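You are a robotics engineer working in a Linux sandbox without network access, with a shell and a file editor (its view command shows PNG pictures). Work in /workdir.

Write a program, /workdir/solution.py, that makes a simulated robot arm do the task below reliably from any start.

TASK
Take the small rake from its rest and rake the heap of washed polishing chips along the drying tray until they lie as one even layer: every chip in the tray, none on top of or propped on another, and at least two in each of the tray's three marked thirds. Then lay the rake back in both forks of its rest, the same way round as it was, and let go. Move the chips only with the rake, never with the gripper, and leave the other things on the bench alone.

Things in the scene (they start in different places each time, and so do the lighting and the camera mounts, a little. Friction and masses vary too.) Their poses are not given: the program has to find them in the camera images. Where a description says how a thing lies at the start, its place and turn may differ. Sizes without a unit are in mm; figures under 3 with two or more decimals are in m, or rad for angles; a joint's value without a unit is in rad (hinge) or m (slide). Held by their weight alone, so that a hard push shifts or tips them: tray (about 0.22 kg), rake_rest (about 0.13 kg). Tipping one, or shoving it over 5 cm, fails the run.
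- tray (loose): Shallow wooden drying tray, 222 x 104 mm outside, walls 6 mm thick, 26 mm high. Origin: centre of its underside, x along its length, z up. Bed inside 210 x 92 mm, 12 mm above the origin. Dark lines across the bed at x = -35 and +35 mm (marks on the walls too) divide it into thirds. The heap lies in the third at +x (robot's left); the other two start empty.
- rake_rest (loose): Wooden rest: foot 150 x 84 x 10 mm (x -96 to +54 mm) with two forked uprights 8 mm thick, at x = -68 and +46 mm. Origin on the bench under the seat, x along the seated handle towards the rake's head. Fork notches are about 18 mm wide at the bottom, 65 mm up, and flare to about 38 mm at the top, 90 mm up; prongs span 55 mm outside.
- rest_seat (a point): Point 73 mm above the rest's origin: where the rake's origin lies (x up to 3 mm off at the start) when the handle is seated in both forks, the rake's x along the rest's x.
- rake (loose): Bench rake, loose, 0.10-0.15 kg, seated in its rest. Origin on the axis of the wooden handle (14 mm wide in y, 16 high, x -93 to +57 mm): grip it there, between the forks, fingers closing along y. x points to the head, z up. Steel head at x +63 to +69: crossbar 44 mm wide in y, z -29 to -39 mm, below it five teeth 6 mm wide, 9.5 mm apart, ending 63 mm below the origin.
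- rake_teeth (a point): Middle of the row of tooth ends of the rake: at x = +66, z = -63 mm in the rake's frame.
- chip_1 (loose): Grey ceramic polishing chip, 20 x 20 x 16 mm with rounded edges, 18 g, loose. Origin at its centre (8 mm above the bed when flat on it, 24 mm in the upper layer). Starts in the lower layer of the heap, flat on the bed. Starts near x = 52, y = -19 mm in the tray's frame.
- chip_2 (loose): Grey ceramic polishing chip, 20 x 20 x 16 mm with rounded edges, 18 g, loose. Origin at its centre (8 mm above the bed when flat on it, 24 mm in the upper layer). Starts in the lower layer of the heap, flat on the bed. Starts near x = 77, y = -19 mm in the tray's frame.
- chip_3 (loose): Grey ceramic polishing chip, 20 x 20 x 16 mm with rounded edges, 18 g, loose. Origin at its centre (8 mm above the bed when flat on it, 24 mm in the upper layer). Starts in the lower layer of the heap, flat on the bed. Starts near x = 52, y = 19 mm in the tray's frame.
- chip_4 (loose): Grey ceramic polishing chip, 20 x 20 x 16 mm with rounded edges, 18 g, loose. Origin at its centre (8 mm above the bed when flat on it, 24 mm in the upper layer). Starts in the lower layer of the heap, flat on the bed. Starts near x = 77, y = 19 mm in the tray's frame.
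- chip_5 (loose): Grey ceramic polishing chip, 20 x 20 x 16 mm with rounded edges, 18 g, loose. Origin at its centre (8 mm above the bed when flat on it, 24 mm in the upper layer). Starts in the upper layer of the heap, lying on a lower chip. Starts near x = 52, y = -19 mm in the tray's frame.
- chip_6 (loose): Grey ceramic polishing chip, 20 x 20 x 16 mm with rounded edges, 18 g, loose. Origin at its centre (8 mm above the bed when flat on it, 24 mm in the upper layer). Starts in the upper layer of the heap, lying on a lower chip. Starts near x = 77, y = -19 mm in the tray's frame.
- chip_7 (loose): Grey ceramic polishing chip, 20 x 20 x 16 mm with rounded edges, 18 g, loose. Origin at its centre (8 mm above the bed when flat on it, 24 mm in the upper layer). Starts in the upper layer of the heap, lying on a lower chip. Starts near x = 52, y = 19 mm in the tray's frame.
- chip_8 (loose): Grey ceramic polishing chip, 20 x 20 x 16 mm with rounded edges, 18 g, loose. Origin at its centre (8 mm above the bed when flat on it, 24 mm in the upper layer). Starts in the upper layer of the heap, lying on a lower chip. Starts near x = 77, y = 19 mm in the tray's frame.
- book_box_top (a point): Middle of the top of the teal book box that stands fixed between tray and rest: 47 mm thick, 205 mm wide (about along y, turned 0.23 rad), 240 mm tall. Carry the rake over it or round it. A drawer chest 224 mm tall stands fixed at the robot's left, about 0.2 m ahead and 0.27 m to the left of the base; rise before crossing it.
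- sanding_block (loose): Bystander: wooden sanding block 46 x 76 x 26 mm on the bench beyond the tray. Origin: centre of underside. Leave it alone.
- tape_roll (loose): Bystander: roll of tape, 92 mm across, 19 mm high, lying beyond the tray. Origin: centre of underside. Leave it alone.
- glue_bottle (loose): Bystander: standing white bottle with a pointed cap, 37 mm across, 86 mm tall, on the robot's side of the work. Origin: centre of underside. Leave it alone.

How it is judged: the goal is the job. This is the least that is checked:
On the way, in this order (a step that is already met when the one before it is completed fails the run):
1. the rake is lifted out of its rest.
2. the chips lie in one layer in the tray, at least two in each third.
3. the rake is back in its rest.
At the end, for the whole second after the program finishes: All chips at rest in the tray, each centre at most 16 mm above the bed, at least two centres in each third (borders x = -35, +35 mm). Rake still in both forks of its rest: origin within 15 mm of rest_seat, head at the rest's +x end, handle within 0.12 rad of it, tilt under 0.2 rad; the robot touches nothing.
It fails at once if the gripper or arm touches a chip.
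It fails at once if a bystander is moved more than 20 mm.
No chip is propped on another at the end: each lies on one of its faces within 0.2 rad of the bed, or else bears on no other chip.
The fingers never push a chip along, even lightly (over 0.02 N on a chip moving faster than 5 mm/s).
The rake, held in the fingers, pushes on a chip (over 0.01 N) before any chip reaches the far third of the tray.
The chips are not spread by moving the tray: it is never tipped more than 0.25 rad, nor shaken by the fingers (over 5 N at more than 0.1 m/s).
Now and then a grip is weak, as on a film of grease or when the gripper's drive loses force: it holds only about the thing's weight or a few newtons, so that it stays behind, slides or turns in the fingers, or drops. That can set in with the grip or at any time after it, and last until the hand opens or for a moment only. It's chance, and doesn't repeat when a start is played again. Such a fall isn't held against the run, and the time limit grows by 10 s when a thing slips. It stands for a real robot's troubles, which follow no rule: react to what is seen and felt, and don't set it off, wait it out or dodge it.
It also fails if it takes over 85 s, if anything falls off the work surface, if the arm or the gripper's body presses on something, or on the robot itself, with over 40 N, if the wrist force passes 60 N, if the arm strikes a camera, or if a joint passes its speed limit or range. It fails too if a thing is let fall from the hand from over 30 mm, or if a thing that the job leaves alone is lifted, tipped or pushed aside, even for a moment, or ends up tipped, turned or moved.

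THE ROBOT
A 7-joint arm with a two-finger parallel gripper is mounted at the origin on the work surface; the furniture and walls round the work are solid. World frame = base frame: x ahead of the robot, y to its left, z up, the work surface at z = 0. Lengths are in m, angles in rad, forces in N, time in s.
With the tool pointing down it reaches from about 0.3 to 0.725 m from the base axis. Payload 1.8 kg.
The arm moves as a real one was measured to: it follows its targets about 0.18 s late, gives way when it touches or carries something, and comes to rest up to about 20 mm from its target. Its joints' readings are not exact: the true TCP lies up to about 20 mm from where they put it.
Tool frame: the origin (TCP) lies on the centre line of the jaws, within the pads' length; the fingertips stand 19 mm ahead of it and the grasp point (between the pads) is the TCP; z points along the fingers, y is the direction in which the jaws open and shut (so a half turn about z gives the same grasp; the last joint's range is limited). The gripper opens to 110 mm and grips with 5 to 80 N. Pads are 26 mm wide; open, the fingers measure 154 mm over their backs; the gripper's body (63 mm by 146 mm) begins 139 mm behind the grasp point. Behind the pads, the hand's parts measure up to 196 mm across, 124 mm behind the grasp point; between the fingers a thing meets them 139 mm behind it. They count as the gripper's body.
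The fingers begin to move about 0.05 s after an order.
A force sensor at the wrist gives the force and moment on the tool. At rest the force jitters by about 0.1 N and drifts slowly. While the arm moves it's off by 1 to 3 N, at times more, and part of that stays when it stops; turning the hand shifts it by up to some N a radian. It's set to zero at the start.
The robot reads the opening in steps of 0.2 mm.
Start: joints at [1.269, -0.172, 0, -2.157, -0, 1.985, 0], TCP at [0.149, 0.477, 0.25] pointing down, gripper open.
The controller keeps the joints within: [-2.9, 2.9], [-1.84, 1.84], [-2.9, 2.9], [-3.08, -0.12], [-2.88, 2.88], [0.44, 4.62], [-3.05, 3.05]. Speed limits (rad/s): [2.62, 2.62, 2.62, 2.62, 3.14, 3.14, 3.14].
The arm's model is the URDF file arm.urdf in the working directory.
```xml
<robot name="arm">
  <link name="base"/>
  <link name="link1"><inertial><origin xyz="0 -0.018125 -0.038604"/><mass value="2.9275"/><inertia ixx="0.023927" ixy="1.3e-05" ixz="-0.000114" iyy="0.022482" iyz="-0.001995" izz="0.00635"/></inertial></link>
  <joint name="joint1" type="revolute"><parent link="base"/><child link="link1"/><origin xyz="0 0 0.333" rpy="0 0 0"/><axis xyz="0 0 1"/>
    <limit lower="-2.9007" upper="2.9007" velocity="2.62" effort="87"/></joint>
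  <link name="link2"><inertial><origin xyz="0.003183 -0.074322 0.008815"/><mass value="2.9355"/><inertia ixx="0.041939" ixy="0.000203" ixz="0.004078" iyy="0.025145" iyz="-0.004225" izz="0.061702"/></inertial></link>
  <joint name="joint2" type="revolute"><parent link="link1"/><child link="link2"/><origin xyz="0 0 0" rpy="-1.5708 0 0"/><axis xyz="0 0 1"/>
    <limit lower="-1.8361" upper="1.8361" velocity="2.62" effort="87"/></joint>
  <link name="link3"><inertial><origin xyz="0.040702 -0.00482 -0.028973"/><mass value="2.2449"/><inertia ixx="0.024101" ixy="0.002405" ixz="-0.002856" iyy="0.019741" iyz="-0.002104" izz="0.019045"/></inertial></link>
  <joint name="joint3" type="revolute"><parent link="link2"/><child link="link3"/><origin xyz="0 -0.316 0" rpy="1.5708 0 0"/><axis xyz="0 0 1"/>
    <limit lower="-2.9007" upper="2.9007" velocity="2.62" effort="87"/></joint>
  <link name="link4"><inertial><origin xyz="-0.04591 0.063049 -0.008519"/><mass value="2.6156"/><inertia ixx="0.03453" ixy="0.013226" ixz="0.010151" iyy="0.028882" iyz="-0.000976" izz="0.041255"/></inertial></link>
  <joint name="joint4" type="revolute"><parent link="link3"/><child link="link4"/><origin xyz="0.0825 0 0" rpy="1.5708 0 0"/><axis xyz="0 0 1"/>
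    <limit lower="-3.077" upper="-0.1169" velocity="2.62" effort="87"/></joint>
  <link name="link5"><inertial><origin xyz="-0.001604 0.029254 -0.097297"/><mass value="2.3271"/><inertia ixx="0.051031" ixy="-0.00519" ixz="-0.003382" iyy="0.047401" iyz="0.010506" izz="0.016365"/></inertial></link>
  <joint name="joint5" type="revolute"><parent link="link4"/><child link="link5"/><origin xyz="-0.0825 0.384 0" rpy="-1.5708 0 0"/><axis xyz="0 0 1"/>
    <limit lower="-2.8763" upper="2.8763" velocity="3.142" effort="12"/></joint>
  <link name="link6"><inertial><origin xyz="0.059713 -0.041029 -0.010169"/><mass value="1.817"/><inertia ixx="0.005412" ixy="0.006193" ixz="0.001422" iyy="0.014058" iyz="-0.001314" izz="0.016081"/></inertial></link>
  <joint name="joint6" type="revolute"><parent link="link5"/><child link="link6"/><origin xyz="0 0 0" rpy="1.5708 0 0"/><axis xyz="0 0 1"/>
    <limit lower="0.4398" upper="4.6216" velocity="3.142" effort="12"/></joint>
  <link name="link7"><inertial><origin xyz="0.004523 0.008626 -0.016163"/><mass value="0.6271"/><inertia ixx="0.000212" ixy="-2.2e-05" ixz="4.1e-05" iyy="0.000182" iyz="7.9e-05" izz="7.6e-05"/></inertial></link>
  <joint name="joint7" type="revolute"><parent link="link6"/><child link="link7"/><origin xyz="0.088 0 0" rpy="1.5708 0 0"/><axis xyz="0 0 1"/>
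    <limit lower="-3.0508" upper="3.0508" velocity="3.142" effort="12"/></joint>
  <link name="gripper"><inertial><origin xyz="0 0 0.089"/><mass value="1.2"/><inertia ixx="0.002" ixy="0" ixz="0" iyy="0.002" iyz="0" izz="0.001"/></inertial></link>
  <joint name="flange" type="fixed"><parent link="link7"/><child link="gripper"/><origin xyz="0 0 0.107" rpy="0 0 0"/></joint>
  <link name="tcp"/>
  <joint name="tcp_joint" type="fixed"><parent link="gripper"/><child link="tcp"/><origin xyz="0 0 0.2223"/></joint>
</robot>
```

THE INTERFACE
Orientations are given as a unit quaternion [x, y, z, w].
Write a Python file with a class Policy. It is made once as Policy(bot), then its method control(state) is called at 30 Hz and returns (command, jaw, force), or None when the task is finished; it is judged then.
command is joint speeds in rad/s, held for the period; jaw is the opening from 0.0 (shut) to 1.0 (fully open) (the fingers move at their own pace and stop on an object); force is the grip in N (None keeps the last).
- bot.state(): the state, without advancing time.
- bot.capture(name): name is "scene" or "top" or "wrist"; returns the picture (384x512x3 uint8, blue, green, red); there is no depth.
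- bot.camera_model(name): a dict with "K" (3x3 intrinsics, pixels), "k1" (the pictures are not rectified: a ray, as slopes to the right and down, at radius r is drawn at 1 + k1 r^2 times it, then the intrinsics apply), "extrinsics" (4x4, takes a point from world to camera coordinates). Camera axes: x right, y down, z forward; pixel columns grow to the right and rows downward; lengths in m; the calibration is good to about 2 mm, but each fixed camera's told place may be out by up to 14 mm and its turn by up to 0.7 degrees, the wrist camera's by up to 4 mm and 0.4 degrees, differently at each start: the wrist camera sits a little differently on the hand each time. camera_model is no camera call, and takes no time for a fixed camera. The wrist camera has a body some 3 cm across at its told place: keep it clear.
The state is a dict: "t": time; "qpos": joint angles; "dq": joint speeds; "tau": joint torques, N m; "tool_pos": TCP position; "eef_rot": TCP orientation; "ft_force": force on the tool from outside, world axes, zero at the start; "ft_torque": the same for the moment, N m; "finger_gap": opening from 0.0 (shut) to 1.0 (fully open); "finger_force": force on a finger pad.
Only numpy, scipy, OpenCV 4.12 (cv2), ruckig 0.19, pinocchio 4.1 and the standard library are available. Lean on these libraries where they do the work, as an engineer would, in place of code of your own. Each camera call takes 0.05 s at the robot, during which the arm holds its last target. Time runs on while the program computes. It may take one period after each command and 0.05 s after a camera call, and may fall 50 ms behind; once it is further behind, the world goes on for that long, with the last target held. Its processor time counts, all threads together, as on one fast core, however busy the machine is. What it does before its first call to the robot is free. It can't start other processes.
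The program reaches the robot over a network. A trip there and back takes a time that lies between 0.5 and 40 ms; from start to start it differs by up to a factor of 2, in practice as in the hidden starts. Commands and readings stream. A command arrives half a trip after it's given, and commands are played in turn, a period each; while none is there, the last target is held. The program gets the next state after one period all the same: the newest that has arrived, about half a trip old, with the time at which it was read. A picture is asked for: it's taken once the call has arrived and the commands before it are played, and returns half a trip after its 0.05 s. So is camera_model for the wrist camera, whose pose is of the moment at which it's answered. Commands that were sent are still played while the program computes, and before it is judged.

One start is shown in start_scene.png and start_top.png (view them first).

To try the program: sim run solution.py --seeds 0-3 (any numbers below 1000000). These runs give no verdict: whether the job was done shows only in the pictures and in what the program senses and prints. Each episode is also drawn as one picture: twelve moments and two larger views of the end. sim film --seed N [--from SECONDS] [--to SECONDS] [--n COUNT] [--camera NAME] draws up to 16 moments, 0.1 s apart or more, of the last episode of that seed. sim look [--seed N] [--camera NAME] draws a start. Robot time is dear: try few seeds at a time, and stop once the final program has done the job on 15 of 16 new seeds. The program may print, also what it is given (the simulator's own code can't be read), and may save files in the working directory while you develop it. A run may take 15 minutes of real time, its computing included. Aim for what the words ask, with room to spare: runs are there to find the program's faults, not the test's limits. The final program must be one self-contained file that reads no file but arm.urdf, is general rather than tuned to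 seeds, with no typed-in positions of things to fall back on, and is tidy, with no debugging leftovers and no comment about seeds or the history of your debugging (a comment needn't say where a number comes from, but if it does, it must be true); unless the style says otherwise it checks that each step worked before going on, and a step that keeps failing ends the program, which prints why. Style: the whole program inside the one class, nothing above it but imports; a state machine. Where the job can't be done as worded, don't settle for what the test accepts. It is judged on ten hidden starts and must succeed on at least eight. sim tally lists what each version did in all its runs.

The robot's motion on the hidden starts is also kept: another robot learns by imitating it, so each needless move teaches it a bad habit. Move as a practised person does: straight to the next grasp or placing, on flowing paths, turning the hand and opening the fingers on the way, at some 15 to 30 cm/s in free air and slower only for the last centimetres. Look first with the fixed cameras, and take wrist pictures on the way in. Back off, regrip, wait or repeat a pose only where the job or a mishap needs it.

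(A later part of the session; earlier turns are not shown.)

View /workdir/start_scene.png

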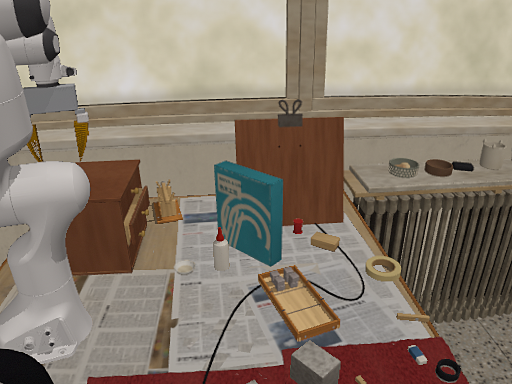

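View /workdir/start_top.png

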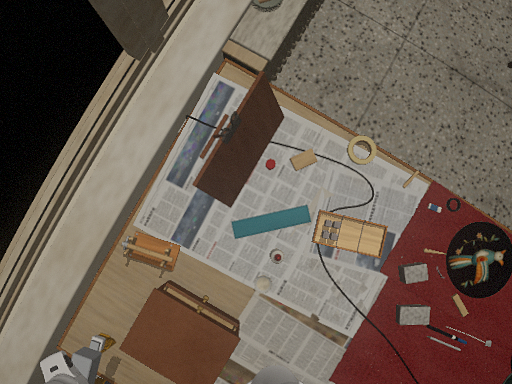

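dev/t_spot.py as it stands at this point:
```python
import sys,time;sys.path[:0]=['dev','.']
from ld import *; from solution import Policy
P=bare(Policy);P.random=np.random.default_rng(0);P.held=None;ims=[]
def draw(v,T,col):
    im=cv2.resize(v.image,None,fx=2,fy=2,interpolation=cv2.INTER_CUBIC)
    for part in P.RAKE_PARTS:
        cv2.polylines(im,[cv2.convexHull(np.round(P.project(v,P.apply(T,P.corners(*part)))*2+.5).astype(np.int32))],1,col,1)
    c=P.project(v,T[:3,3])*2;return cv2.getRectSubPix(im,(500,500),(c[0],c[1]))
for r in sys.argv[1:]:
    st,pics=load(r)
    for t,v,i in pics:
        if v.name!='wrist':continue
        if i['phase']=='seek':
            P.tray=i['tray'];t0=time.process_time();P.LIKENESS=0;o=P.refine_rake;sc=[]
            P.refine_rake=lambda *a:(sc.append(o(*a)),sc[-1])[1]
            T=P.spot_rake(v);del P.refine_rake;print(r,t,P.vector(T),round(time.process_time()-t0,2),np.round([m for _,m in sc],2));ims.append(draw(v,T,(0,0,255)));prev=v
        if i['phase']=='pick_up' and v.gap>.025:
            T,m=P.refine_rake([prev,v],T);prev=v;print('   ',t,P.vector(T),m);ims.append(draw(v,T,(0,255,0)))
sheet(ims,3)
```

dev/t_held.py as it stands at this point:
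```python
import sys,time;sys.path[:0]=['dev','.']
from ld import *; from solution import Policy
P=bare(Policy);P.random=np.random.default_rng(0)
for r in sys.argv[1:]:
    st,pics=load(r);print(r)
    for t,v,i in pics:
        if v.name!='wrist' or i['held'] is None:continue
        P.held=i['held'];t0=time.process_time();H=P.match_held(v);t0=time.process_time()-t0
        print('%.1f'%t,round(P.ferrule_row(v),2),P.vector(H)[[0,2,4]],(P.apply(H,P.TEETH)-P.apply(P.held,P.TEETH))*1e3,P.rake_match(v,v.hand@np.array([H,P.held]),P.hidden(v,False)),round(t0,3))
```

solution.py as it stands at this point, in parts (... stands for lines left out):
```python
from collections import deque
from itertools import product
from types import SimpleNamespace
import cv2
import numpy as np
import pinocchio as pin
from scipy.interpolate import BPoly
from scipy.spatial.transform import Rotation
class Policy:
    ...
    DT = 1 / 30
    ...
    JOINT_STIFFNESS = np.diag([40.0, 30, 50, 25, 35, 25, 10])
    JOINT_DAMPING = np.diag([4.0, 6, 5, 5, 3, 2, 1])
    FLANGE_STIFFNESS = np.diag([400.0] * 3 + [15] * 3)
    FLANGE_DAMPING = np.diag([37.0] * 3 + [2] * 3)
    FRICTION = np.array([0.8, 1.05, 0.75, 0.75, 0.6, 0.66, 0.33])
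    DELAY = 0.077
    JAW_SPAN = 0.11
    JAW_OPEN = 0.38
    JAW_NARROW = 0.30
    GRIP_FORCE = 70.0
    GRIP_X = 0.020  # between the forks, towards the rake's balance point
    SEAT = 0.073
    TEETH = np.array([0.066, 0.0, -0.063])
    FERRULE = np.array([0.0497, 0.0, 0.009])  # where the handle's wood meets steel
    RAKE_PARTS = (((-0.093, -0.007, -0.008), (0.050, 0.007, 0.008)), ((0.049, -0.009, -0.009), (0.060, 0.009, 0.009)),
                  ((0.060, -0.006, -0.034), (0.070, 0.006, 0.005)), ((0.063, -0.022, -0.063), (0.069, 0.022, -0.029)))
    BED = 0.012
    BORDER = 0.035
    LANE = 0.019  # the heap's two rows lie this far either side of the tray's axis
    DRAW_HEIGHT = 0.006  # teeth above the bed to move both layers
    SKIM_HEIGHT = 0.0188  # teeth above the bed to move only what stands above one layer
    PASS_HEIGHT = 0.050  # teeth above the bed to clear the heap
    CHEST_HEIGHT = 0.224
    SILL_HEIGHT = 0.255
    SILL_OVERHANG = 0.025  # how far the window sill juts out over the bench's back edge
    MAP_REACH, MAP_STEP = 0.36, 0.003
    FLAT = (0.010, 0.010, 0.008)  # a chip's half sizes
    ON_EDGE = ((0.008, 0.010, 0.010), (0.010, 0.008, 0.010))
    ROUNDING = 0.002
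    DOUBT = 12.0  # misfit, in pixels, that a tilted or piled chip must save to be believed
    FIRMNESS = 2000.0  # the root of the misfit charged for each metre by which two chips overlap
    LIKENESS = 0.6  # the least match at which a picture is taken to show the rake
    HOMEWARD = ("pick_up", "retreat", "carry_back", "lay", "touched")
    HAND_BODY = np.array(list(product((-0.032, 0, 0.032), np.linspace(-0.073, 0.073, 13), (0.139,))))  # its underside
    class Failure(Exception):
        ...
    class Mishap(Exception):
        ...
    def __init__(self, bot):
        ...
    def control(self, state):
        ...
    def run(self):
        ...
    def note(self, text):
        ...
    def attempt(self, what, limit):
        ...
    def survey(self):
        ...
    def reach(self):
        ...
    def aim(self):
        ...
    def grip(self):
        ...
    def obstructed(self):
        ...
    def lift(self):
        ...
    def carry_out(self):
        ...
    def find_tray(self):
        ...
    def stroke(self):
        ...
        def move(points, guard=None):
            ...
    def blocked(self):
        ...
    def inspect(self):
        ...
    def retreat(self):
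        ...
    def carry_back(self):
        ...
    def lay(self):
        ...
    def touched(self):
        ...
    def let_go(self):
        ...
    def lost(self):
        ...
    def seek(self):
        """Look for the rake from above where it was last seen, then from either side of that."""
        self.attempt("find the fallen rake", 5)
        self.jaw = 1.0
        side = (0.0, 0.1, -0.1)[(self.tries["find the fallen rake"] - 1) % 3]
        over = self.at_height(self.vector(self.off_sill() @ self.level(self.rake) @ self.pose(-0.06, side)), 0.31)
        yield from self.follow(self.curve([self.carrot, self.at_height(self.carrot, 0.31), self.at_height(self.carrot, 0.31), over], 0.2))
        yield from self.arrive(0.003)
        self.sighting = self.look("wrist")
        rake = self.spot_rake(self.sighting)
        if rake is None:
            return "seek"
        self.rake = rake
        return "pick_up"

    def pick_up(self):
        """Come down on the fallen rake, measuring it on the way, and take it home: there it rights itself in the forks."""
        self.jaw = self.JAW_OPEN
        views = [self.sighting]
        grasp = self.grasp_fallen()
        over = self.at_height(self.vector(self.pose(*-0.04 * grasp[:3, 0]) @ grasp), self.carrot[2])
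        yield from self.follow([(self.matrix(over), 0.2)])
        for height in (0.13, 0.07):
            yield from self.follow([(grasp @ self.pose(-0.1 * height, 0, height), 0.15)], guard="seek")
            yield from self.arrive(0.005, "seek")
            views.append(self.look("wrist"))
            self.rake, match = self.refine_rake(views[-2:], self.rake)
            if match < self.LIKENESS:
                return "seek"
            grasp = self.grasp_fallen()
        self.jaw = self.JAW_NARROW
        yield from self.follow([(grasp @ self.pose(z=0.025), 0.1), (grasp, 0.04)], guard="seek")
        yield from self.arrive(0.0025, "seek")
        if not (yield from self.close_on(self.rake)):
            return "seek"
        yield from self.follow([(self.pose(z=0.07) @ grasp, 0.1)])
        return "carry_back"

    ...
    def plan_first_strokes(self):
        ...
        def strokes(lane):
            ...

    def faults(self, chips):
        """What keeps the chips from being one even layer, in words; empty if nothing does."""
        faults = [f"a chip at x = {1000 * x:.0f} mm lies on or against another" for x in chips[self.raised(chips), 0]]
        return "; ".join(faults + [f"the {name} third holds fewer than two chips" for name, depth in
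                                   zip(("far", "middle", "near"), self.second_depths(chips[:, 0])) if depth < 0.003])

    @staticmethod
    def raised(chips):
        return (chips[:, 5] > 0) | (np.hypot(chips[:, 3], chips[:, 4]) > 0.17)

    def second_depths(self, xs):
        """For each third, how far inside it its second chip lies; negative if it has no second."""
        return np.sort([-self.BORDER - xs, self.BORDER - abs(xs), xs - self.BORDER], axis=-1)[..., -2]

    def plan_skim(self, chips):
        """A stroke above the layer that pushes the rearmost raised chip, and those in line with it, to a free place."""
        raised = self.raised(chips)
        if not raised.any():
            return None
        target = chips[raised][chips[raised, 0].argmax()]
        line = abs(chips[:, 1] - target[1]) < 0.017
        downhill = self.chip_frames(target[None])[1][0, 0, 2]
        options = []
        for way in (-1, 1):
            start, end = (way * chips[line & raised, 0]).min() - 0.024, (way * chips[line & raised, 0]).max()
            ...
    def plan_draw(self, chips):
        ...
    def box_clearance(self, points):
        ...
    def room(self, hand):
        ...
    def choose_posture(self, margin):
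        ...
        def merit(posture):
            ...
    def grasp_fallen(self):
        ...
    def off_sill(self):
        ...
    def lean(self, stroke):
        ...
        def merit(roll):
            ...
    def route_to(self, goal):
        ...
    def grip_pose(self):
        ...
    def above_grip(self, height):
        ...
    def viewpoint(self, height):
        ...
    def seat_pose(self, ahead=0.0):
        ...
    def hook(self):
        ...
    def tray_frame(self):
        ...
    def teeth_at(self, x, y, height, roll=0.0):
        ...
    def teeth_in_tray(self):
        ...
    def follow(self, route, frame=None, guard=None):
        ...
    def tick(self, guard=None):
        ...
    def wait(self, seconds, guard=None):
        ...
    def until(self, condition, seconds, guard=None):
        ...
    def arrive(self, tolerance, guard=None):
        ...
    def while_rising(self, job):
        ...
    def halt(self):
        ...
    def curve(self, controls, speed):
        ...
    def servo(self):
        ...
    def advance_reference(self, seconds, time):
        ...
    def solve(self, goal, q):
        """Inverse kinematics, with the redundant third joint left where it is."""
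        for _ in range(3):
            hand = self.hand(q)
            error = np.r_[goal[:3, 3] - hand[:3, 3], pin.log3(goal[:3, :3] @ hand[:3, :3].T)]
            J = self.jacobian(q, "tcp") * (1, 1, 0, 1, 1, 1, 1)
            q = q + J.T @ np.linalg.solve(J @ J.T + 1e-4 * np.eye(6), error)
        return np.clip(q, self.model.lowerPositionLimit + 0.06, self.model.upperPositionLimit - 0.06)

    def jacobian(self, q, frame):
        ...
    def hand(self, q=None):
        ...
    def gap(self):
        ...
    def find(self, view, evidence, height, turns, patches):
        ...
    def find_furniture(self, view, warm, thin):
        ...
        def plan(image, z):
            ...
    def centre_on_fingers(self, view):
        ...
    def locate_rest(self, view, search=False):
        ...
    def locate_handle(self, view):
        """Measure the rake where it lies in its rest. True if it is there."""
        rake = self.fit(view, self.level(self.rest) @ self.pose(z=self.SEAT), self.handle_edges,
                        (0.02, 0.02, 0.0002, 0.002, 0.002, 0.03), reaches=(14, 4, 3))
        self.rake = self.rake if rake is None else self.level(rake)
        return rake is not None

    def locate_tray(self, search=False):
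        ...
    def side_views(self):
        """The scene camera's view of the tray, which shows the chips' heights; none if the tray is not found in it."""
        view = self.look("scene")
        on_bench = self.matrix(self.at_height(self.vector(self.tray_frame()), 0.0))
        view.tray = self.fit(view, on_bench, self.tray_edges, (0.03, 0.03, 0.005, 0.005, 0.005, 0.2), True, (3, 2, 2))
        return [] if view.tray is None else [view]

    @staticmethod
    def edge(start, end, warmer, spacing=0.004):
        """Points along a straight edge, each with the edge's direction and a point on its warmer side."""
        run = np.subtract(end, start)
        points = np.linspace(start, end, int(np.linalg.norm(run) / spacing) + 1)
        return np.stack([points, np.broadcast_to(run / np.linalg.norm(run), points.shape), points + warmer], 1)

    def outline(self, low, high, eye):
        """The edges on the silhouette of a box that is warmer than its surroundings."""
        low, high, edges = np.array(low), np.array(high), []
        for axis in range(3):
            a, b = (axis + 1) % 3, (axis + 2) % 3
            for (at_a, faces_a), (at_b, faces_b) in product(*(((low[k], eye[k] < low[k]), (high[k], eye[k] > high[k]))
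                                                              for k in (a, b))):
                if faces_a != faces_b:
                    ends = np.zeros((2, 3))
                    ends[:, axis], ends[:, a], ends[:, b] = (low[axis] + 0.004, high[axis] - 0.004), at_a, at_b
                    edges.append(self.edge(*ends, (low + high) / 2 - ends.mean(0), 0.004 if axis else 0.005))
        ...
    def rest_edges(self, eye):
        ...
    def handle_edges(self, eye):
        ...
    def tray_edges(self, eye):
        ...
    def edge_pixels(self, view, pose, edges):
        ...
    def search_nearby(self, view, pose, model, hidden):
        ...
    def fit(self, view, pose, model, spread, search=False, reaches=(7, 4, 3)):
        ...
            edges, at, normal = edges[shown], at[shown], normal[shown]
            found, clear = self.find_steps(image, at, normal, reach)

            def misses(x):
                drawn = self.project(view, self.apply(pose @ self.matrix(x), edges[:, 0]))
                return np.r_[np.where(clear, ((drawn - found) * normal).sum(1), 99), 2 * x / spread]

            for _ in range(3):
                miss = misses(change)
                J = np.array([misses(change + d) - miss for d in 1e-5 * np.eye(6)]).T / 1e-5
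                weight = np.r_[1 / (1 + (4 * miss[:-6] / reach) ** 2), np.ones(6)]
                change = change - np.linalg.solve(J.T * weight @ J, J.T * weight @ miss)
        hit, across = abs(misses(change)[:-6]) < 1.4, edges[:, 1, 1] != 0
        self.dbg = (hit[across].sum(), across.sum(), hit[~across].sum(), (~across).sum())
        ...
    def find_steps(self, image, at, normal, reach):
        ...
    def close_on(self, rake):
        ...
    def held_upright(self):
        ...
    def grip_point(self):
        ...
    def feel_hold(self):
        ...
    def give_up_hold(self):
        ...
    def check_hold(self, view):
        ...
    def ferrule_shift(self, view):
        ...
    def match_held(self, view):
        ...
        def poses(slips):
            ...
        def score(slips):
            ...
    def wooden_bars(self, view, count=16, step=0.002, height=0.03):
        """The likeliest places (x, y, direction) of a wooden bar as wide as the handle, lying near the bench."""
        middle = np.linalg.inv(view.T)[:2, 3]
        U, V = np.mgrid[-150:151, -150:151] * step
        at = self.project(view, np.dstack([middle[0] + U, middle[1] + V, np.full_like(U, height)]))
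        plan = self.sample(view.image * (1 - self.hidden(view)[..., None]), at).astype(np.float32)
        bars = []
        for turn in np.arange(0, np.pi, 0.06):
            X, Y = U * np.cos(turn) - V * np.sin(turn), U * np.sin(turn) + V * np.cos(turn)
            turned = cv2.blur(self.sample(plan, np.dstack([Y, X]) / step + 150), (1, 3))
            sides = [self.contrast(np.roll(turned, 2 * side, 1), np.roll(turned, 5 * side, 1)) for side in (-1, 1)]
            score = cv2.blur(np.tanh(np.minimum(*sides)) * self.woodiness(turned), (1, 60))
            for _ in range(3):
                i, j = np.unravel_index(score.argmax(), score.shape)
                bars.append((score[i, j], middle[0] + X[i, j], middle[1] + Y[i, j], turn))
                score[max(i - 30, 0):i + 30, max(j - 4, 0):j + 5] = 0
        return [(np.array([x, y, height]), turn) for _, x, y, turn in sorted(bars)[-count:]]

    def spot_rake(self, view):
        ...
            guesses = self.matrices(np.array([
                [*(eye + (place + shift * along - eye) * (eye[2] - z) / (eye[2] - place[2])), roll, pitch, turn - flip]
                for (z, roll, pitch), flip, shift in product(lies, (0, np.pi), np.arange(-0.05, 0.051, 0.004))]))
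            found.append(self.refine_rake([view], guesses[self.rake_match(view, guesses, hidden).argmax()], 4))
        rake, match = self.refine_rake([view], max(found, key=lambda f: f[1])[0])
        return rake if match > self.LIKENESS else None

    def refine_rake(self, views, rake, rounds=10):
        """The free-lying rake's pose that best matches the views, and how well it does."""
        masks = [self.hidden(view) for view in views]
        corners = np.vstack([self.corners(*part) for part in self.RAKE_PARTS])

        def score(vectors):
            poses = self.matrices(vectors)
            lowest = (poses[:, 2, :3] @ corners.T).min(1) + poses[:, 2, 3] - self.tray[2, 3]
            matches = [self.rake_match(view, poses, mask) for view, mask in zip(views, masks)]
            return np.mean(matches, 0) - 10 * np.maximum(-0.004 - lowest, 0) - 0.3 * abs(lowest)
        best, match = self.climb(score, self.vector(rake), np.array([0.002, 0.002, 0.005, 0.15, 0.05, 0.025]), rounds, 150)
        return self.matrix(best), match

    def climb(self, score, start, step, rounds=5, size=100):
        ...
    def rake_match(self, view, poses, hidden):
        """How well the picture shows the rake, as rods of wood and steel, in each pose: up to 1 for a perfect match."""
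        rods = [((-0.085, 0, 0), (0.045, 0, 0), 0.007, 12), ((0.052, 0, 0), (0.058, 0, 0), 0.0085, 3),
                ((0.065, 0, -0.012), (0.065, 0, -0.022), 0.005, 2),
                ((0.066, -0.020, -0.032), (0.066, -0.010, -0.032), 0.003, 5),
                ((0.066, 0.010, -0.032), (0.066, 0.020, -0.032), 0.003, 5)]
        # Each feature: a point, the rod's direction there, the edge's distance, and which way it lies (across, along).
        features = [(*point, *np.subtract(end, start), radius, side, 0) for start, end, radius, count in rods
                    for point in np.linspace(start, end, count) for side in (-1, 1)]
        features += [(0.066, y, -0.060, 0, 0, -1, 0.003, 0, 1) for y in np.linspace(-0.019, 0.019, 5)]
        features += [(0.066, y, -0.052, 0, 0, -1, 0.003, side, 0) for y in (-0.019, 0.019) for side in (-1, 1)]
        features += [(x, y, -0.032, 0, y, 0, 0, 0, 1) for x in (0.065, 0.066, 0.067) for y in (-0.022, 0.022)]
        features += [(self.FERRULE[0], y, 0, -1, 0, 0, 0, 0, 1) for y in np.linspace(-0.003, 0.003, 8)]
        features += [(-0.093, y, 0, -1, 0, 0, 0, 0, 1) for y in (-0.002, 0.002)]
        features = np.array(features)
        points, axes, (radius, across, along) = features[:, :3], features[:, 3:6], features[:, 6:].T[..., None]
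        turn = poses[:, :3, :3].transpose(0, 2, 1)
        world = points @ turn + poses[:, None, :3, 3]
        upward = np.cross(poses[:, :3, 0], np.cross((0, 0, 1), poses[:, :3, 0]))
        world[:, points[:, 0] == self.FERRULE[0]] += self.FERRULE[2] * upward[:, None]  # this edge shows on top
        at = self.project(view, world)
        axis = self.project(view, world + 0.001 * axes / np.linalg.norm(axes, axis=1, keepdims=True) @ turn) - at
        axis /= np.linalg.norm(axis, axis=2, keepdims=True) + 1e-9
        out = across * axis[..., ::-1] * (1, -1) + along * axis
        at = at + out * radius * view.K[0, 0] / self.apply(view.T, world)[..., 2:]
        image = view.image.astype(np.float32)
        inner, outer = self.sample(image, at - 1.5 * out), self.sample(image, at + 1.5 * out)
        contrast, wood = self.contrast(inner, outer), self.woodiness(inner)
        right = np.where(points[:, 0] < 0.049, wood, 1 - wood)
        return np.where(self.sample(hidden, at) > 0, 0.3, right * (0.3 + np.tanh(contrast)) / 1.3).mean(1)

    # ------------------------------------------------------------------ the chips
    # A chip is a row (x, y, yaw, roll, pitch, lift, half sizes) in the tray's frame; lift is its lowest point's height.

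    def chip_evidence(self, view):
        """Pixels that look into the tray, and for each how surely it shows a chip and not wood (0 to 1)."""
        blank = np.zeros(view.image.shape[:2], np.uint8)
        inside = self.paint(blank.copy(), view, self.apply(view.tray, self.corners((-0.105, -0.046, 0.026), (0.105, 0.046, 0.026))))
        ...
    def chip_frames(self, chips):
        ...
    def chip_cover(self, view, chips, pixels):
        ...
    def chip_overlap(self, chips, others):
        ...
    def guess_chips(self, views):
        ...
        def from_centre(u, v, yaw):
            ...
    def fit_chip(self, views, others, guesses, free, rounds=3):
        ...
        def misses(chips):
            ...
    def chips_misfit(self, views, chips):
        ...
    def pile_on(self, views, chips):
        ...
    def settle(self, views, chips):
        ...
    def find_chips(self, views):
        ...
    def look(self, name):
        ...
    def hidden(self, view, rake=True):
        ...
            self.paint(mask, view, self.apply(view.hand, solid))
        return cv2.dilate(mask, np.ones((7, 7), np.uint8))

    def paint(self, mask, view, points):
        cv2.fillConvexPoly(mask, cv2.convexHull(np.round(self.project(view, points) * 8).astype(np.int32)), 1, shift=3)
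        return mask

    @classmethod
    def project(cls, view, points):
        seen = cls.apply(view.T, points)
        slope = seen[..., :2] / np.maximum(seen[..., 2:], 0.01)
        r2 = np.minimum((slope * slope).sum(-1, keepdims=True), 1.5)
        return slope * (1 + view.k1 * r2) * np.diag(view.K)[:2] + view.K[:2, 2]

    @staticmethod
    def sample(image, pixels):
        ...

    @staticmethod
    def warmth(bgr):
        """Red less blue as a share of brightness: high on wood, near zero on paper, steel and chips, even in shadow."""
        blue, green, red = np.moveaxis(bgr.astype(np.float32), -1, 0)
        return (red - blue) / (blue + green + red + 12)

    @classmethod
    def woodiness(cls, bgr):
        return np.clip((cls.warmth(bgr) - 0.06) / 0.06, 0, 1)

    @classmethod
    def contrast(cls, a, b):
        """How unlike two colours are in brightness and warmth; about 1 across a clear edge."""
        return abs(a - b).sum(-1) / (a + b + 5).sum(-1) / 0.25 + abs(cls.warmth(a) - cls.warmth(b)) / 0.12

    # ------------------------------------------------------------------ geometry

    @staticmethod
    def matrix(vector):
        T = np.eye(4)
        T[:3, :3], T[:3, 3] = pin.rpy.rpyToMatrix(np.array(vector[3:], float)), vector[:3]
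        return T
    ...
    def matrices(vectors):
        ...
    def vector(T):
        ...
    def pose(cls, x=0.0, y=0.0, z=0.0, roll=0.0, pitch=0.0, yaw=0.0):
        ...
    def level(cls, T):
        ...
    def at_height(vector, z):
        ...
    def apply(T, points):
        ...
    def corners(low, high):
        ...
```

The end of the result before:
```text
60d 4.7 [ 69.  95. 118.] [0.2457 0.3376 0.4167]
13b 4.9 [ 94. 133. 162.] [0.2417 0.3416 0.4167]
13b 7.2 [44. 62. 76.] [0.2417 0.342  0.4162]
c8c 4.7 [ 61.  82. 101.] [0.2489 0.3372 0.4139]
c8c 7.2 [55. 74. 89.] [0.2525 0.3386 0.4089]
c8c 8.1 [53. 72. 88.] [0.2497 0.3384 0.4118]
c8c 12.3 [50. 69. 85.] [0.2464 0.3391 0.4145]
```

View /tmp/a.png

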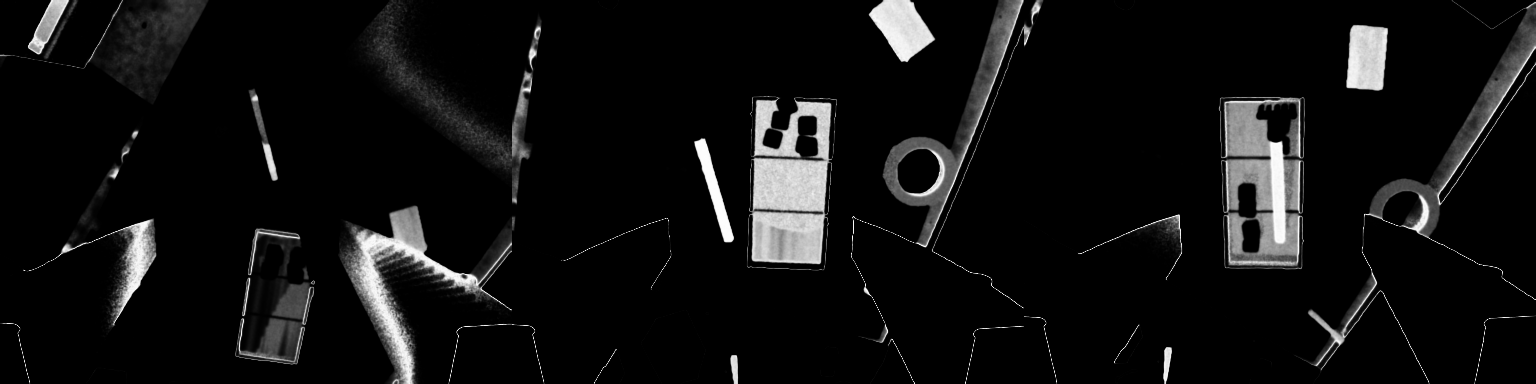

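```bash
cd /workdir && python3 - <<'E'
s=open('solution.py').read()
def rep(a,b,n=1):
    global s
    assert s.count(a)==n,(a,s.count(a))
    s=s.replace(a,b)
def between(a,b,new):
    global s
    i=s.index(a);j=s.index(b,i);s=s[:i]+new+s[j:]
between('''    @classmethod
    def woodiness''','''    # ------------------------------------------------------------------ geometry''','''    @staticmethod
    def hue(bgr):
        return bgr / (bgr.sum(-1, keepdims=True) + 1)

    def like_handle(self, bgr):
        """How well colours agree with the wood of the rake's handle, 0 to 1."""
        return np.clip((0.06 - np.linalg.norm(self.hue(bgr) - self.handle_hue, axis=-1)) / 0.03, 0, 1)

    def contrast(self, a, b):
        """How unlike two colours are in brightness and hue, 0 to 1."""
        return np.tanh(abs(a - b).sum(-1) / (a + b + 5).sum(-1) / 0.25 + abs(self.hue(a) - self.hue(b)).sum(-1) / 0.09)

''')
between('''        contrast, wood = self.contrast''','''    # ------------------------------------------------------------------ the chips''','''        right = np.where(points[:, 0] < self.FERRULE[0], self.like_handle(inner), np.clip((0.12 - self.warmth(inner)) / 0.06, 0, 1))
        return np.where(self.sample(hidden, at) > 0, 0.3, right * (0.3 + self.contrast(inner, outer)) / 1.3).mean(1)

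''')
rep("np.tanh(np.minimum(*sides)) * self.woodiness(turned)","(0.3 + np.minimum(*sides)) * self.like_handle(turned)")
rep('''        self.rake = self.rake if rake is None else self.level(rake)
        return rake is not None
''','''        if rake is None:
            return False
        self.rake = self.level(rake)
        wood = self.project(view, self.apply(rake, np.linspace((0.0, 0, 0.008), (0.04, 0, 0.008), 20)))
        self.handle_hue = np.median(self.hue(self.sample(view.image.astype(np.float32), wood[None])[0]), 0)
        return True
''')
between('''        return [(np.array([x, y, height]), turn)''','''    def refine_rake''','''        distinct = []
        for _, x, y, turn in sorted(bars, reverse=True):
            if all(np.hypot(x - place[0], y - place[1]) > 0.02 or abs(np.sin(turn - other)) > 0.2 for place, other in distinct):
                distinct.append((np.array([x, y, height]), turn))
        return distinct[:count]

    def spot_rake(self, views):
        """The pose of a rake that stands on its teeth, lies on a side or sits on the rest; None if there is none to see."""
        eye, masks, found = np.linalg.inv(views[-1].T)[:3, 3], [self.hidden(view) for view in views], []
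        lies = ((0.045, 0, -0.34), (0.016, 1.7, -0.07), (0.016, -1.7, -0.07), (0.08, 0, 0))  # height, roll, pitch
        for (place, turn), (z, roll, pitch) in product(self.wooden_bars(views[-1]), lies):
            along = np.array([np.cos(turn), np.sin(turn), 0])
            guesses = self.matrices(np.array([
                [*(eye + (place + shift * along - eye) * (eye[2] - z - rise) / (eye[2] - place[2])), roll, pitch, turn - flip]
                for rise, flip, shift in product((-0.008, 0, 0.01), (0, np.pi), np.arange(-0.05, 0.051, 0.003))]))
            matches = sum(self.rake_match(view, guesses, mask) for view, mask in zip(views, masks))
            found.append((matches.max(), guesses[matches.argmax()]))
        found.sort(key=lambda f: -f[0])
        rake, match = max((self.refine_rake(views, guess) for _, guess in found[:6]), key=lambda f: f[1])
        return rake if match > self.LIKENESS else None

''')
rep("count=16","count=5")
rep("def refine_rake(self, views, rake, rounds=10)","def refine_rake(self, views, rake)")
rep("0.025]), rounds, 150)","0.025]), 10, 150)")
between('''        side = (0.0, 0.1, -0.1)''','''        if rake is None:
            return "seek"''','''        side = (0.0, 0.1, -0.1)[(self.tries["find the fallen rake"] - 1) % 3]
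        above = self.at_height(self.carrot, 0.31)
        yield from self.follow([(self.matrix(self.at_height(self.carrot, max(self.carrot[2], 0.27))), 0.2)])
        self.sightings = []
        for offset in (0.035, -0.035):
            over = self.vector(self.off_sill() @ self.level(self.rake) @ self.pose(-0.06, side + offset))
            yield from self.follow([(self.matrix(self.at_height(over, 0.3)), 0.2)])
            yield from self.arrive(0.01)
            self.sightings.append(self.look("wrist"))
        rake = self.spot_rake(self.sightings)
''')
rep("        above = self.at_height(self.carrot, 0.31)\n","")
rep("        views = [self.sighting]\n","")
rep('''            views.append(self.look("wrist"))
            self.rake, match = self.refine_rake(views[-2:], self.rake)''','''            self.sightings.append(self.look("wrist"))
            self.rake, match = self.refine_rake(self.sightings[-2:], self.rake)''')
open('solution.py','w').write(s)
t=open('dev/t_spot.py').read()
t=t.replace("P.spot_rake(v)","P.spot_rake(vs[-2:])").replace("st,pics=load(r)","st,pics=load(r);vs=[];P.handle_hue=np.array([.246,.339,.414])").replace("if i['phase']=='seek':","if i['phase']=='seek':\n            vs.append(v)")
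open('dev/t_spot.py','w').write(t)
t=open('dev/t_held.py').read().replace("ferrule_row(v),2","ferrule_shift(v)*1e3,2").replace("st,pics=load(r)","P.handle_hue=np.array([.246,.339,.414]);st,pics=load(r)")
open('dev/t_held.py','w').write(t)
E
OMP_NUM_THREADS=1 python3 dev/t_spot.py 60d 13b c8c;OMP_NUM_THREADS=1 python3 dev/t_held.py acb 05f 173 897
```

View /tmp/a.png

```text
60d 6.85 [ 0.483   0.0345  0.0118 -1.6651 -0.0863  1.8416] 1.63 [0.74 0.74 0.67 0.74 0.61 0.59]
13b 8.8917 [ 0.4795 -0.2176  0.0537  0.7054 -0.2594  1.5184] 1.59 [0.77 0.84 0.78 0.85 0.8  0.79]
c8c 15.1 [ 0.5304 -0.2077  0.0231  1.81   -0.012   1.5544] 1.6 [0.65 0.7  0.57 0.5  0.57 0.54]
acb
4.6 -0.01 [-0.0194  0.0009  0.0006] [ 0.35    0.     -0.0487] [0.7056 0.6903] 0.052
7.1 0.05 [-0.0197  0.      0.0067] [-0.3122  0.     -1.3337] [0.706  0.6846] 0.048
7.9 0.12 [-0.0191  0.0016 -0.0028] [0.913  0.     0.8731] [0.6728 0.6373] 0.049
14.5 0.04 [-0.0195  0.0007  0.0025] [ 0.1774  0.     -0.3475] [0.7167 0.6991] 0.05
14.9 0.03 [-0.0196  0.0005  0.0043] [-0.0535  0.     -0.7004] [0.7097 0.6925] 0.05
19.7 0.0 [-0.0194  0.0008  0.0016] [0.4361 0.     0.0122] [0.6799 0.6592] 0.049
22.5 0.05 [-0.0195  0.0007  0.002 ] [ 0.3471  0.     -0.1062] [0.6822 0.6491] 0.048
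22.9 0.11 [-0.0195  0.0006  0.0056] [ 0.1594  0.     -0.3749] [0.6838 0.6427] 0.048
23.3 0.11 [-0.0195  0.0005  0.0063] [ 0.0494  0.     -0.5522] [0.686  0.6451] 0.048
23.7 0.1 [-0.0194  0.0006  0.0038] [ 0.2852  0.     -0.3207] [0.6552 0.6208] 0.047
25.6 0.08 [-0.0194  0.0007  0.0049] [ 0.2273  0.     -0.2734] [0.677  0.6426] 0.047
27.8 0.06 [-0.0195  0.0006  0.0027] [ 0.2606  0.     -0.1925] [0.6921 0.6603] 0.047
28.2 0.11 [-0.0195  0.0004  0.0053] [ 0.0987  0.     -0.5872] [0.701  0.6623] 0.047
28.6 0.1 [-0.0192  0.001  -0.0027] [0.8978 0.     0.5701] [0.6624 0.6213] 0.048
30.4 0.11 [-0.0194  0.0006  0.0006] [ 0.5042  0.     -0.1028] [0.6815 0.6489] 0.047
32.5 0.09 [-0.0195  0.0007  0.0027] [ 0.2977  0.     -0.1511] [0.6886 0.6557] 0.047
32.9 0.09 [-0.0194  0.0006 -0.0016] [0.6936 0.     0.1018] [0.6885 0.6445] 0.047
33.3 0.1 [-0.0196  0.0004  0.0051] [ 0.0629  0.     -0.6042] [0.6525 0.6209] 0.048
36.5 0.05 [-0.0193  0.0009  0.0035] [ 0.4039  0.     -0.0173] [0.6808 0.6613] 0.047
36.8 0.01 [-0.0195  0.0006  0.0036] [ 0.2609  0.     -0.2708] [0.6844 0.6613] 0.047
05f
4.8 0.03 [-0.02    0.0004 -0.0026] [ 0.5425  0.     -0.4273] [0.7456 0.7249] 0.047
7.2 0.09 [-0.0199  0.0007 -0.0057] [0.7573 0.     0.0933] [0.7325 0.7046] 0.044
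8.0 0.13 [-0.0198  0.0009 -0.0059] [0.8942 0.     0.3406] [0.7301 0.6957] 0.043
12.2 0.15 [-0.02    0.0006 -0.0045] [ 0.6078  0.     -0.0635] [0.7283 0.7051] 0.043
14.6 0.12 [-0.0199  0.0008 -0.0067] [0.8883 0.     0.3005] [0.7311 0.6925] 0.043
14.9 0.14 [-0.0199  0.001  -0.0068] [0.9184 0.     0.4824] [0.7174 0.6972] 0.044
15.3 0.12 [-0.0198  0.0008 -0.0035] [0.7636 0.     0.1232] [0.7389 0.7069] 0.046
18.4 0.14 [-0.02    0.0005 -0.007 ] [ 0.8111  0.     -0.0131] [0.7739 0.7378] 0.045
18.8 0.07 [-0.02    0.0005 -0.0015] [ 0.4655  0.     -0.3492] [0.7503 0.7291] 0.045
173
4.7 0.02 [-0.0191  0.0012  0.0005] [ 0.5709  0.     -0.0126] [0.777  0.7536] 0.044
7.2 0.07 [-0.0192  0.0013 -0.002 ] [0.6223 0.     0.2037] [0.7136 0.6873] 0.044
8.1 0.12 [-0.0191  0.0012 -0.0046] [0.8667 0.     0.3157] [0.7109 0.6693] 0.042
12.4 0.12 [-0.0193  0.0006 -0.0043] [ 0.6666  0.     -0.3513] [0.7092 0.6724] 0.043
14.8 0.11 [-0.0191  0.0011 -0.0026] [0.7905 0.     0.104 ] [0.7071 0.6752] 0.041
15.1 0.12 [-0.0191  0.0013  0.    ] [0.6376 0.     0.0919] [0.6931 0.6559] 0.041
15.5 0.1 [-0.0192  0.0009  0.001 ] [ 0.4103  0.     -0.3583] [0.7023 0.6667] 0.042
18.8 0.06 [-0.0192  0.001   0.0027] [ 0.3338  0.     -0.347 ] [0.774  0.7423] 0.043
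19.2 0.03 [-0.0194  0.0007  0.0049] [-0.0077  0.     -0.8266] [0.7612 0.7443] 0.043
897
7.4 0.01 [-0.0198  0.0005  0.0008] [ 0.0435  0.     -0.4092] [0.6677 0.6585] 0.046
8.7 0.02 [-0.0199  0.0005 -0.    ] [-0.0463  0.     -0.4056] [0.7191 0.7106] 0.045
9.0 0.03 [-0.02    0.0001  0.    ] [-0.1352  0.     -0.7783] [0.7328 0.7228] 0.045
13.7 0.04 [-0.0198  0.0006 -0.0001] [-0.  0. -0.] [0.7166 0.7166] 0.048
16.1 0.11 [-0.0191  0.0004 -0.0123] [1.4127 0.     0.6078] [0.6874 0.661 ] 0.047
16.9 0.16 [-0.0193  0.0005 -0.0029] [0.654  0.     0.0736] [0.6964 0.676 ] 0.047
21.2 0.15 [-0.0192  0.0006 -0.007 ] [0.9881 0.     0.39  ] [0.7107 0.688 ] 0.046
23.6 0.13 [-0.0193  0.0008 -0.0007] [0.4822 0.     0.17  ] [0.7106 0.6959] 0.047
23.9 0.18 [-0.0192  0.0007 -0.0065] [0.9345 0.     0.5268] [0.7012 0.6764] 0.048
24.3 0.16 [-0.0192  0.0005 -0.0099] [1.1652 0.     0.5608] [0.6838 0.6452] 0.049
26.2 0.16 [-0.0192  0.001  -0.0028] [0.7468 0.     0.5788] [0.7261 0.7028] 0.047
28.0 0.16 [-0.0193  0.0009 -0.0017] [0.557  0.     0.3605] [0.7214 0.6992] 0.047
28.4 0.16 [-0.0193  0.0003 -0.0109] [1.1489 0.     0.3455] [0.6993 0.6721] 0.047
28.8 0.15 [-0.0192  0.0005 -0.0123] [1.301  0.     0.6447] [0.6805 0.6398] 0.046
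30.7 0.19 [-0.0193  0.0004 -0.0051] [0.7607 0.     0.1236] [0.722  0.6911] 0.047
33.0 0.13 [-0.0193  0.0007 -0.004 ] [0.7516 0.     0.3374] [0.7202 0.7009] 0.047
33.4 0.18 [-0.0192  0.0006 -0.0087] [1.0854 0.     0.534 ] [0.7089 0.6717] 0.046
33.8 0.16 [-0.0192  0.0009 -0.0016] [0.6602 0.     0.3522] [0.6946 0.661 ] 0.046
37.0 0.07 [-0.0192  0.0005 -0.0083] [1.0622 0.     0.4103] [0.7276 0.7082] 0.046
37.4 0.07 [-0.0198  0.0006 -0.0001] [-0.  0. -0.] [0.7093 0.7093] 0.046
```

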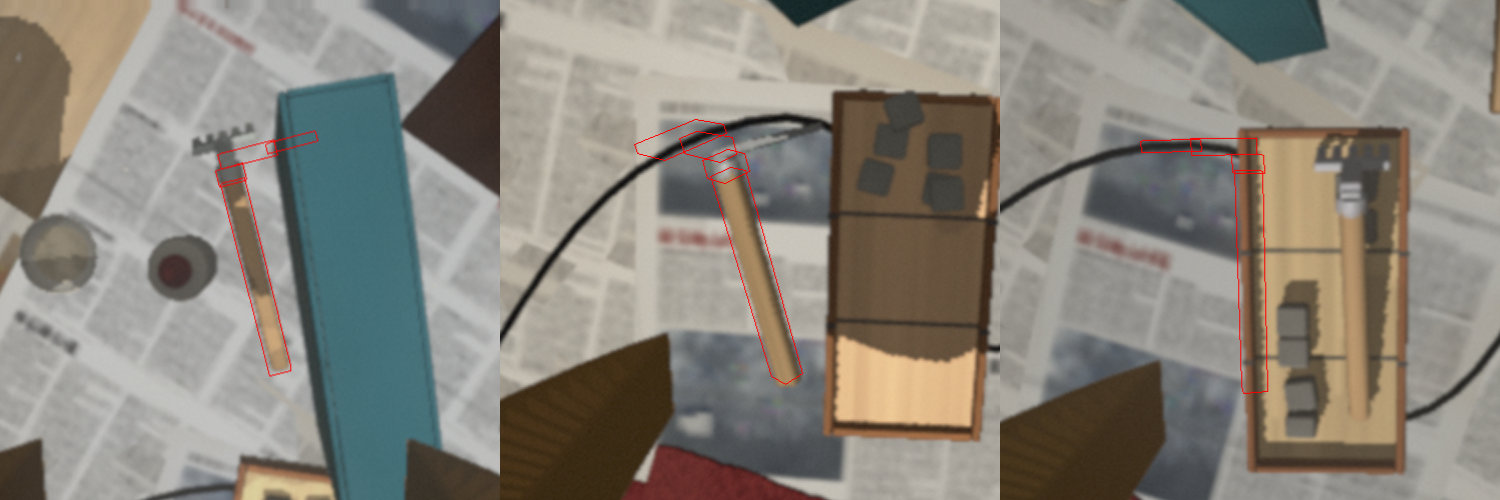

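```bash
cd /workdir && python3 - <<'E'
s=open('solution.py').read()
def rep(a,b,n=1):
    global s
    assert s.count(a)==n,(a,s.count(a))
    s=s.replace(a,b)
def between(a,b,new):
    global s
    i=s.index(a);j=s.index(b,i);s=s[:i]+new+s[j:]
between('''        at = at + out * radius''','''    # ------------------------------------------------------------------ the chips''','''        edge = at + out * radius * view.K[0, 0] / self.apply(view.T, world)[..., 2:]
        image = view.image.astype(np.float32)
        inner, outer = self.sample(image, edge - 1.5 * out), self.sample(image, edge + 1.5 * out)
        core = self.sample(image, (at + edge) / 2 - 2.5 * out)
        right = np.where(points[:, 0] < self.FERRULE[0], np.minimum(self.like_handle(inner), self.like_handle(core)),
                         self.like_steel(inner))
        return np.where(self.sample(hidden, edge) > 0, 0.3, right * (0.3 + self.contrast(inner, outer)) / 1.3).mean(1)

''')
rep('''    def contrast(self''','''    def like_steel(self, bgr):
        """How well colours agree with steel, which is grey and not black, 0 to 1."""
        return np.clip(np.minimum((0.07 - np.linalg.norm(self.hue(bgr) - 1 / 3, axis=-1)) / 0.03, bgr.mean(-1) / 15 - 1), 0, 1)

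    def contrast(self''')
rep("(0.3 + np.minimum(*sides)) * self.like_handle(turned)","(0.3 + np.minimum(*sides)) * cv2.erode(self.like_handle(turned), np.ones((1, 5)))")
rep("10, 150)","8, 120)")
open('solution.py','w').write(s)
E
OMP_NUM_THREADS=1 python3 dev/t_spot.py 60d 13b c8c;OMP_NUM_THREADS=1 python3 dev/t_held.py acb 897 | awk 'NR%4==0'
```

View /tmp/a.png

```text
60d 6.85 [ 0.4823  0.0372  0.0389 -0.0209 -0.293   1.8465] 1.44 [0.74 0.71 0.62 0.61 0.55 0.55]
13b 8.8917 [ 0.4785 -0.2156  0.0504 -0.1234 -0.3229  1.5053] 1.4 [0.79 0.78 0.79 0.74 0.8  0.76]
c8c 15.1 [ 0.5353 -0.3093  0.02   -2.0327  0.0113 -1.6215] 1.51 [0.54 0.53 0.56 0.55 0.53 0.5 ]
7.9 0.12 [-0.0191  0.0016 -0.0028] [0.913  0.     0.8731] [0.6672 0.6217] 0.067
22.5 0.05 [-0.0197 -0.0001  0.0039] [ 0.0207  0.     -1.0431] [0.6769 0.6286] 0.061
25.6 0.08 [-0.0194  0.0007  0.0049] [ 0.2273  0.     -0.2734] [0.674  0.6289] 0.059
30.4 0.11 [-0.0193  0.0009  0.0027] [0.4601 0.     0.0238] [0.6764 0.6385] 0.061
36.5 0.05 [-0.0193  0.0009  0.0035] [ 0.4039  0.     -0.0173] [0.6727 0.6503] 0.058
8.7 0.02 [-0.0198  0.0007 -0.0006] [ 0.1149  0.     -0.1127] [0.7178 0.7069] 0.063
16.9 0.16 [-0.0193  0.0008  0.0002] [0.4856 0.     0.149 ] [0.6956 0.669 ] 0.065
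24.3 0.16 [-0.0192  0.0005 -0.0131] [1.4036 0.     0.74  ] [0.6833 0.6392] 0.057
28.8 0.15 [-0.0192  0.0002 -0.0136] [1.3811 0.     0.4488] [0.6799 0.6337] 0.062
33.8 0.16 [-0.0193  0.0006 -0.005 ] [0.7956 0.     0.298 ] [0.6956 0.655 ] 0.058
```

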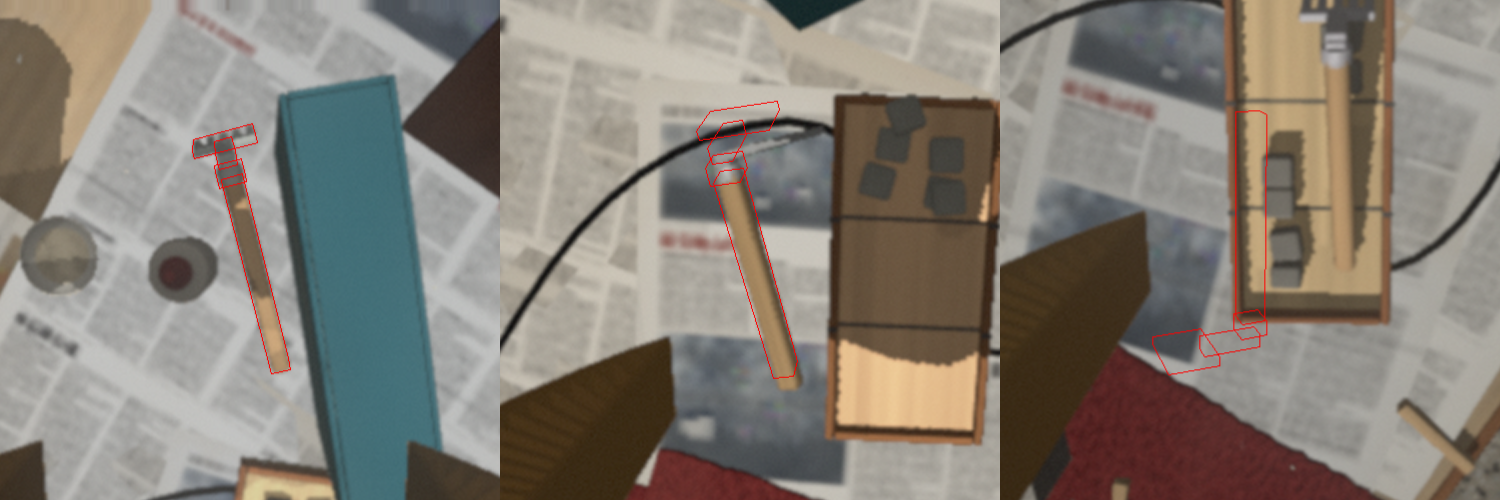

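```bash
cd /workdir && python3 - <<'E'
s=open('solution.py').read()
def rep(a,b,n=1):
    global s
    assert s.count(a)==n,(a,s.count(a))
    s=s.replace(a,b)
def between(a,b,new):
    global s
    i=s.index(a);j=s.index(b,i);s=s[:i]+new+s[j:]
rep("np.clip((0.06 - np.linalg.norm(self.hue(bgr) - self.handle_hue, axis=-1)) / 0.03, 0, 1)","np.exp(-((self.hue(bgr) - self.handle_hue) ** 2).sum(-1) / 0.04 ** 2)")
between("        plan = self.sample(view.image * (1 -","            for _ in range(3):\n                i, j","""        plan = self.sample((self.like_handle(view.image) ** 2 * (1 - self.hidden(view))).astype(np.float32), at)
        bars = []
        for turn in np.arange(0, np.pi, 0.06):
            X, Y = U * np.cos(turn) - V * np.sin(turn), U * np.sin(turn) + V * np.cos(turn)
            turned = cv2.blur(self.sample(plan, np.dstack([Y, X]) / step + 150), (3, 1))
            score = cv2.blur(turned - 0.8 * np.maximum(np.roll(turned, 6, 1), np.roll(turned, -6, 1)), (1, 60))
""")
rep("abs(self.hue(a) - self.hue(b)).sum(-1) / 0.09","abs(self.hue(a) - self.hue(b)).sum(-1) / 0.06")
rep('''self.refine_rake(self.sightings[-2:], self.rake)''','''self.refine_rake(self.sightings, self.rake)''')
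open('solution.py','w').write(s)
E
OMP_NUM_THREADS=1 python3 dev/t_spot.py 60d 13b c8c;OMP_NUM_THREADS=1 python3 dev/t_held.py acb 897 | awk 'NR%4==0'
```

View /tmp/a.png

```text
60d 6.85 [ 0.4823  0.0367  0.0355 -0.0179 -0.3379  1.8474] 0.45 [0.69 0.64 0.55 0.53 0.52 0.49]
13b 8.8917 [ 0.4747 -0.2233  0.0295 -1.5171 -0.0236  1.5643] 0.43 [0.82 0.81 0.81 0.87 0.81 0.75]
c8c 15.1 [ 0.5963 -0.2274  0.0498 -0.0192 -0.3267  1.5813] 0.43 [0.86 0.79 0.57 0.55 0.47 0.47]
7.9 0.12 [-0.0191  0.0011  0.0021] [0.6052 0.     0.0988] [0.6798 0.6357] 0.054
22.5 0.05 [-0.0197 -0.0001  0.0039] [ 0.0207  0.     -1.0431] [0.6846 0.6358] 0.054
25.6 0.08 [-0.0196  0.0002  0.0064] [-0.0394  0.     -0.9093] [0.6864 0.642 ] 0.054
30.4 0.11 [-0.0194  0.0005  0.0012] [ 0.5128  0.     -0.2117] [0.6834 0.6498] 0.052
36.5 0.05 [-0.0194  0.0007  0.0059] [ 0.2273  0.     -0.3123] [0.6927 0.6674] 0.056
8.7 0.02 [-0.0199  0.0002 -0.001 ] [ 0.0412  0.     -0.5969] [0.728  0.7186] 0.054
16.9 0.16 [-0.0192  0.0008  0.001 ] [0.4768 0.     0.053 ] [0.7164 0.6911] 0.052
24.3 0.16 [-0.0192  0.0005 -0.0136] [1.4453 0.     0.7235] [0.7022 0.6635] 0.052
28.8 0.15 [-0.0192  0.0002 -0.0136] [1.3811 0.     0.4488] [0.7001 0.6558] 0.055
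33.8 0.16 [-0.0191  0.0007 -0.0061] [0.9917 0.     0.4609] [0.7152 0.677 ] 0.051
```

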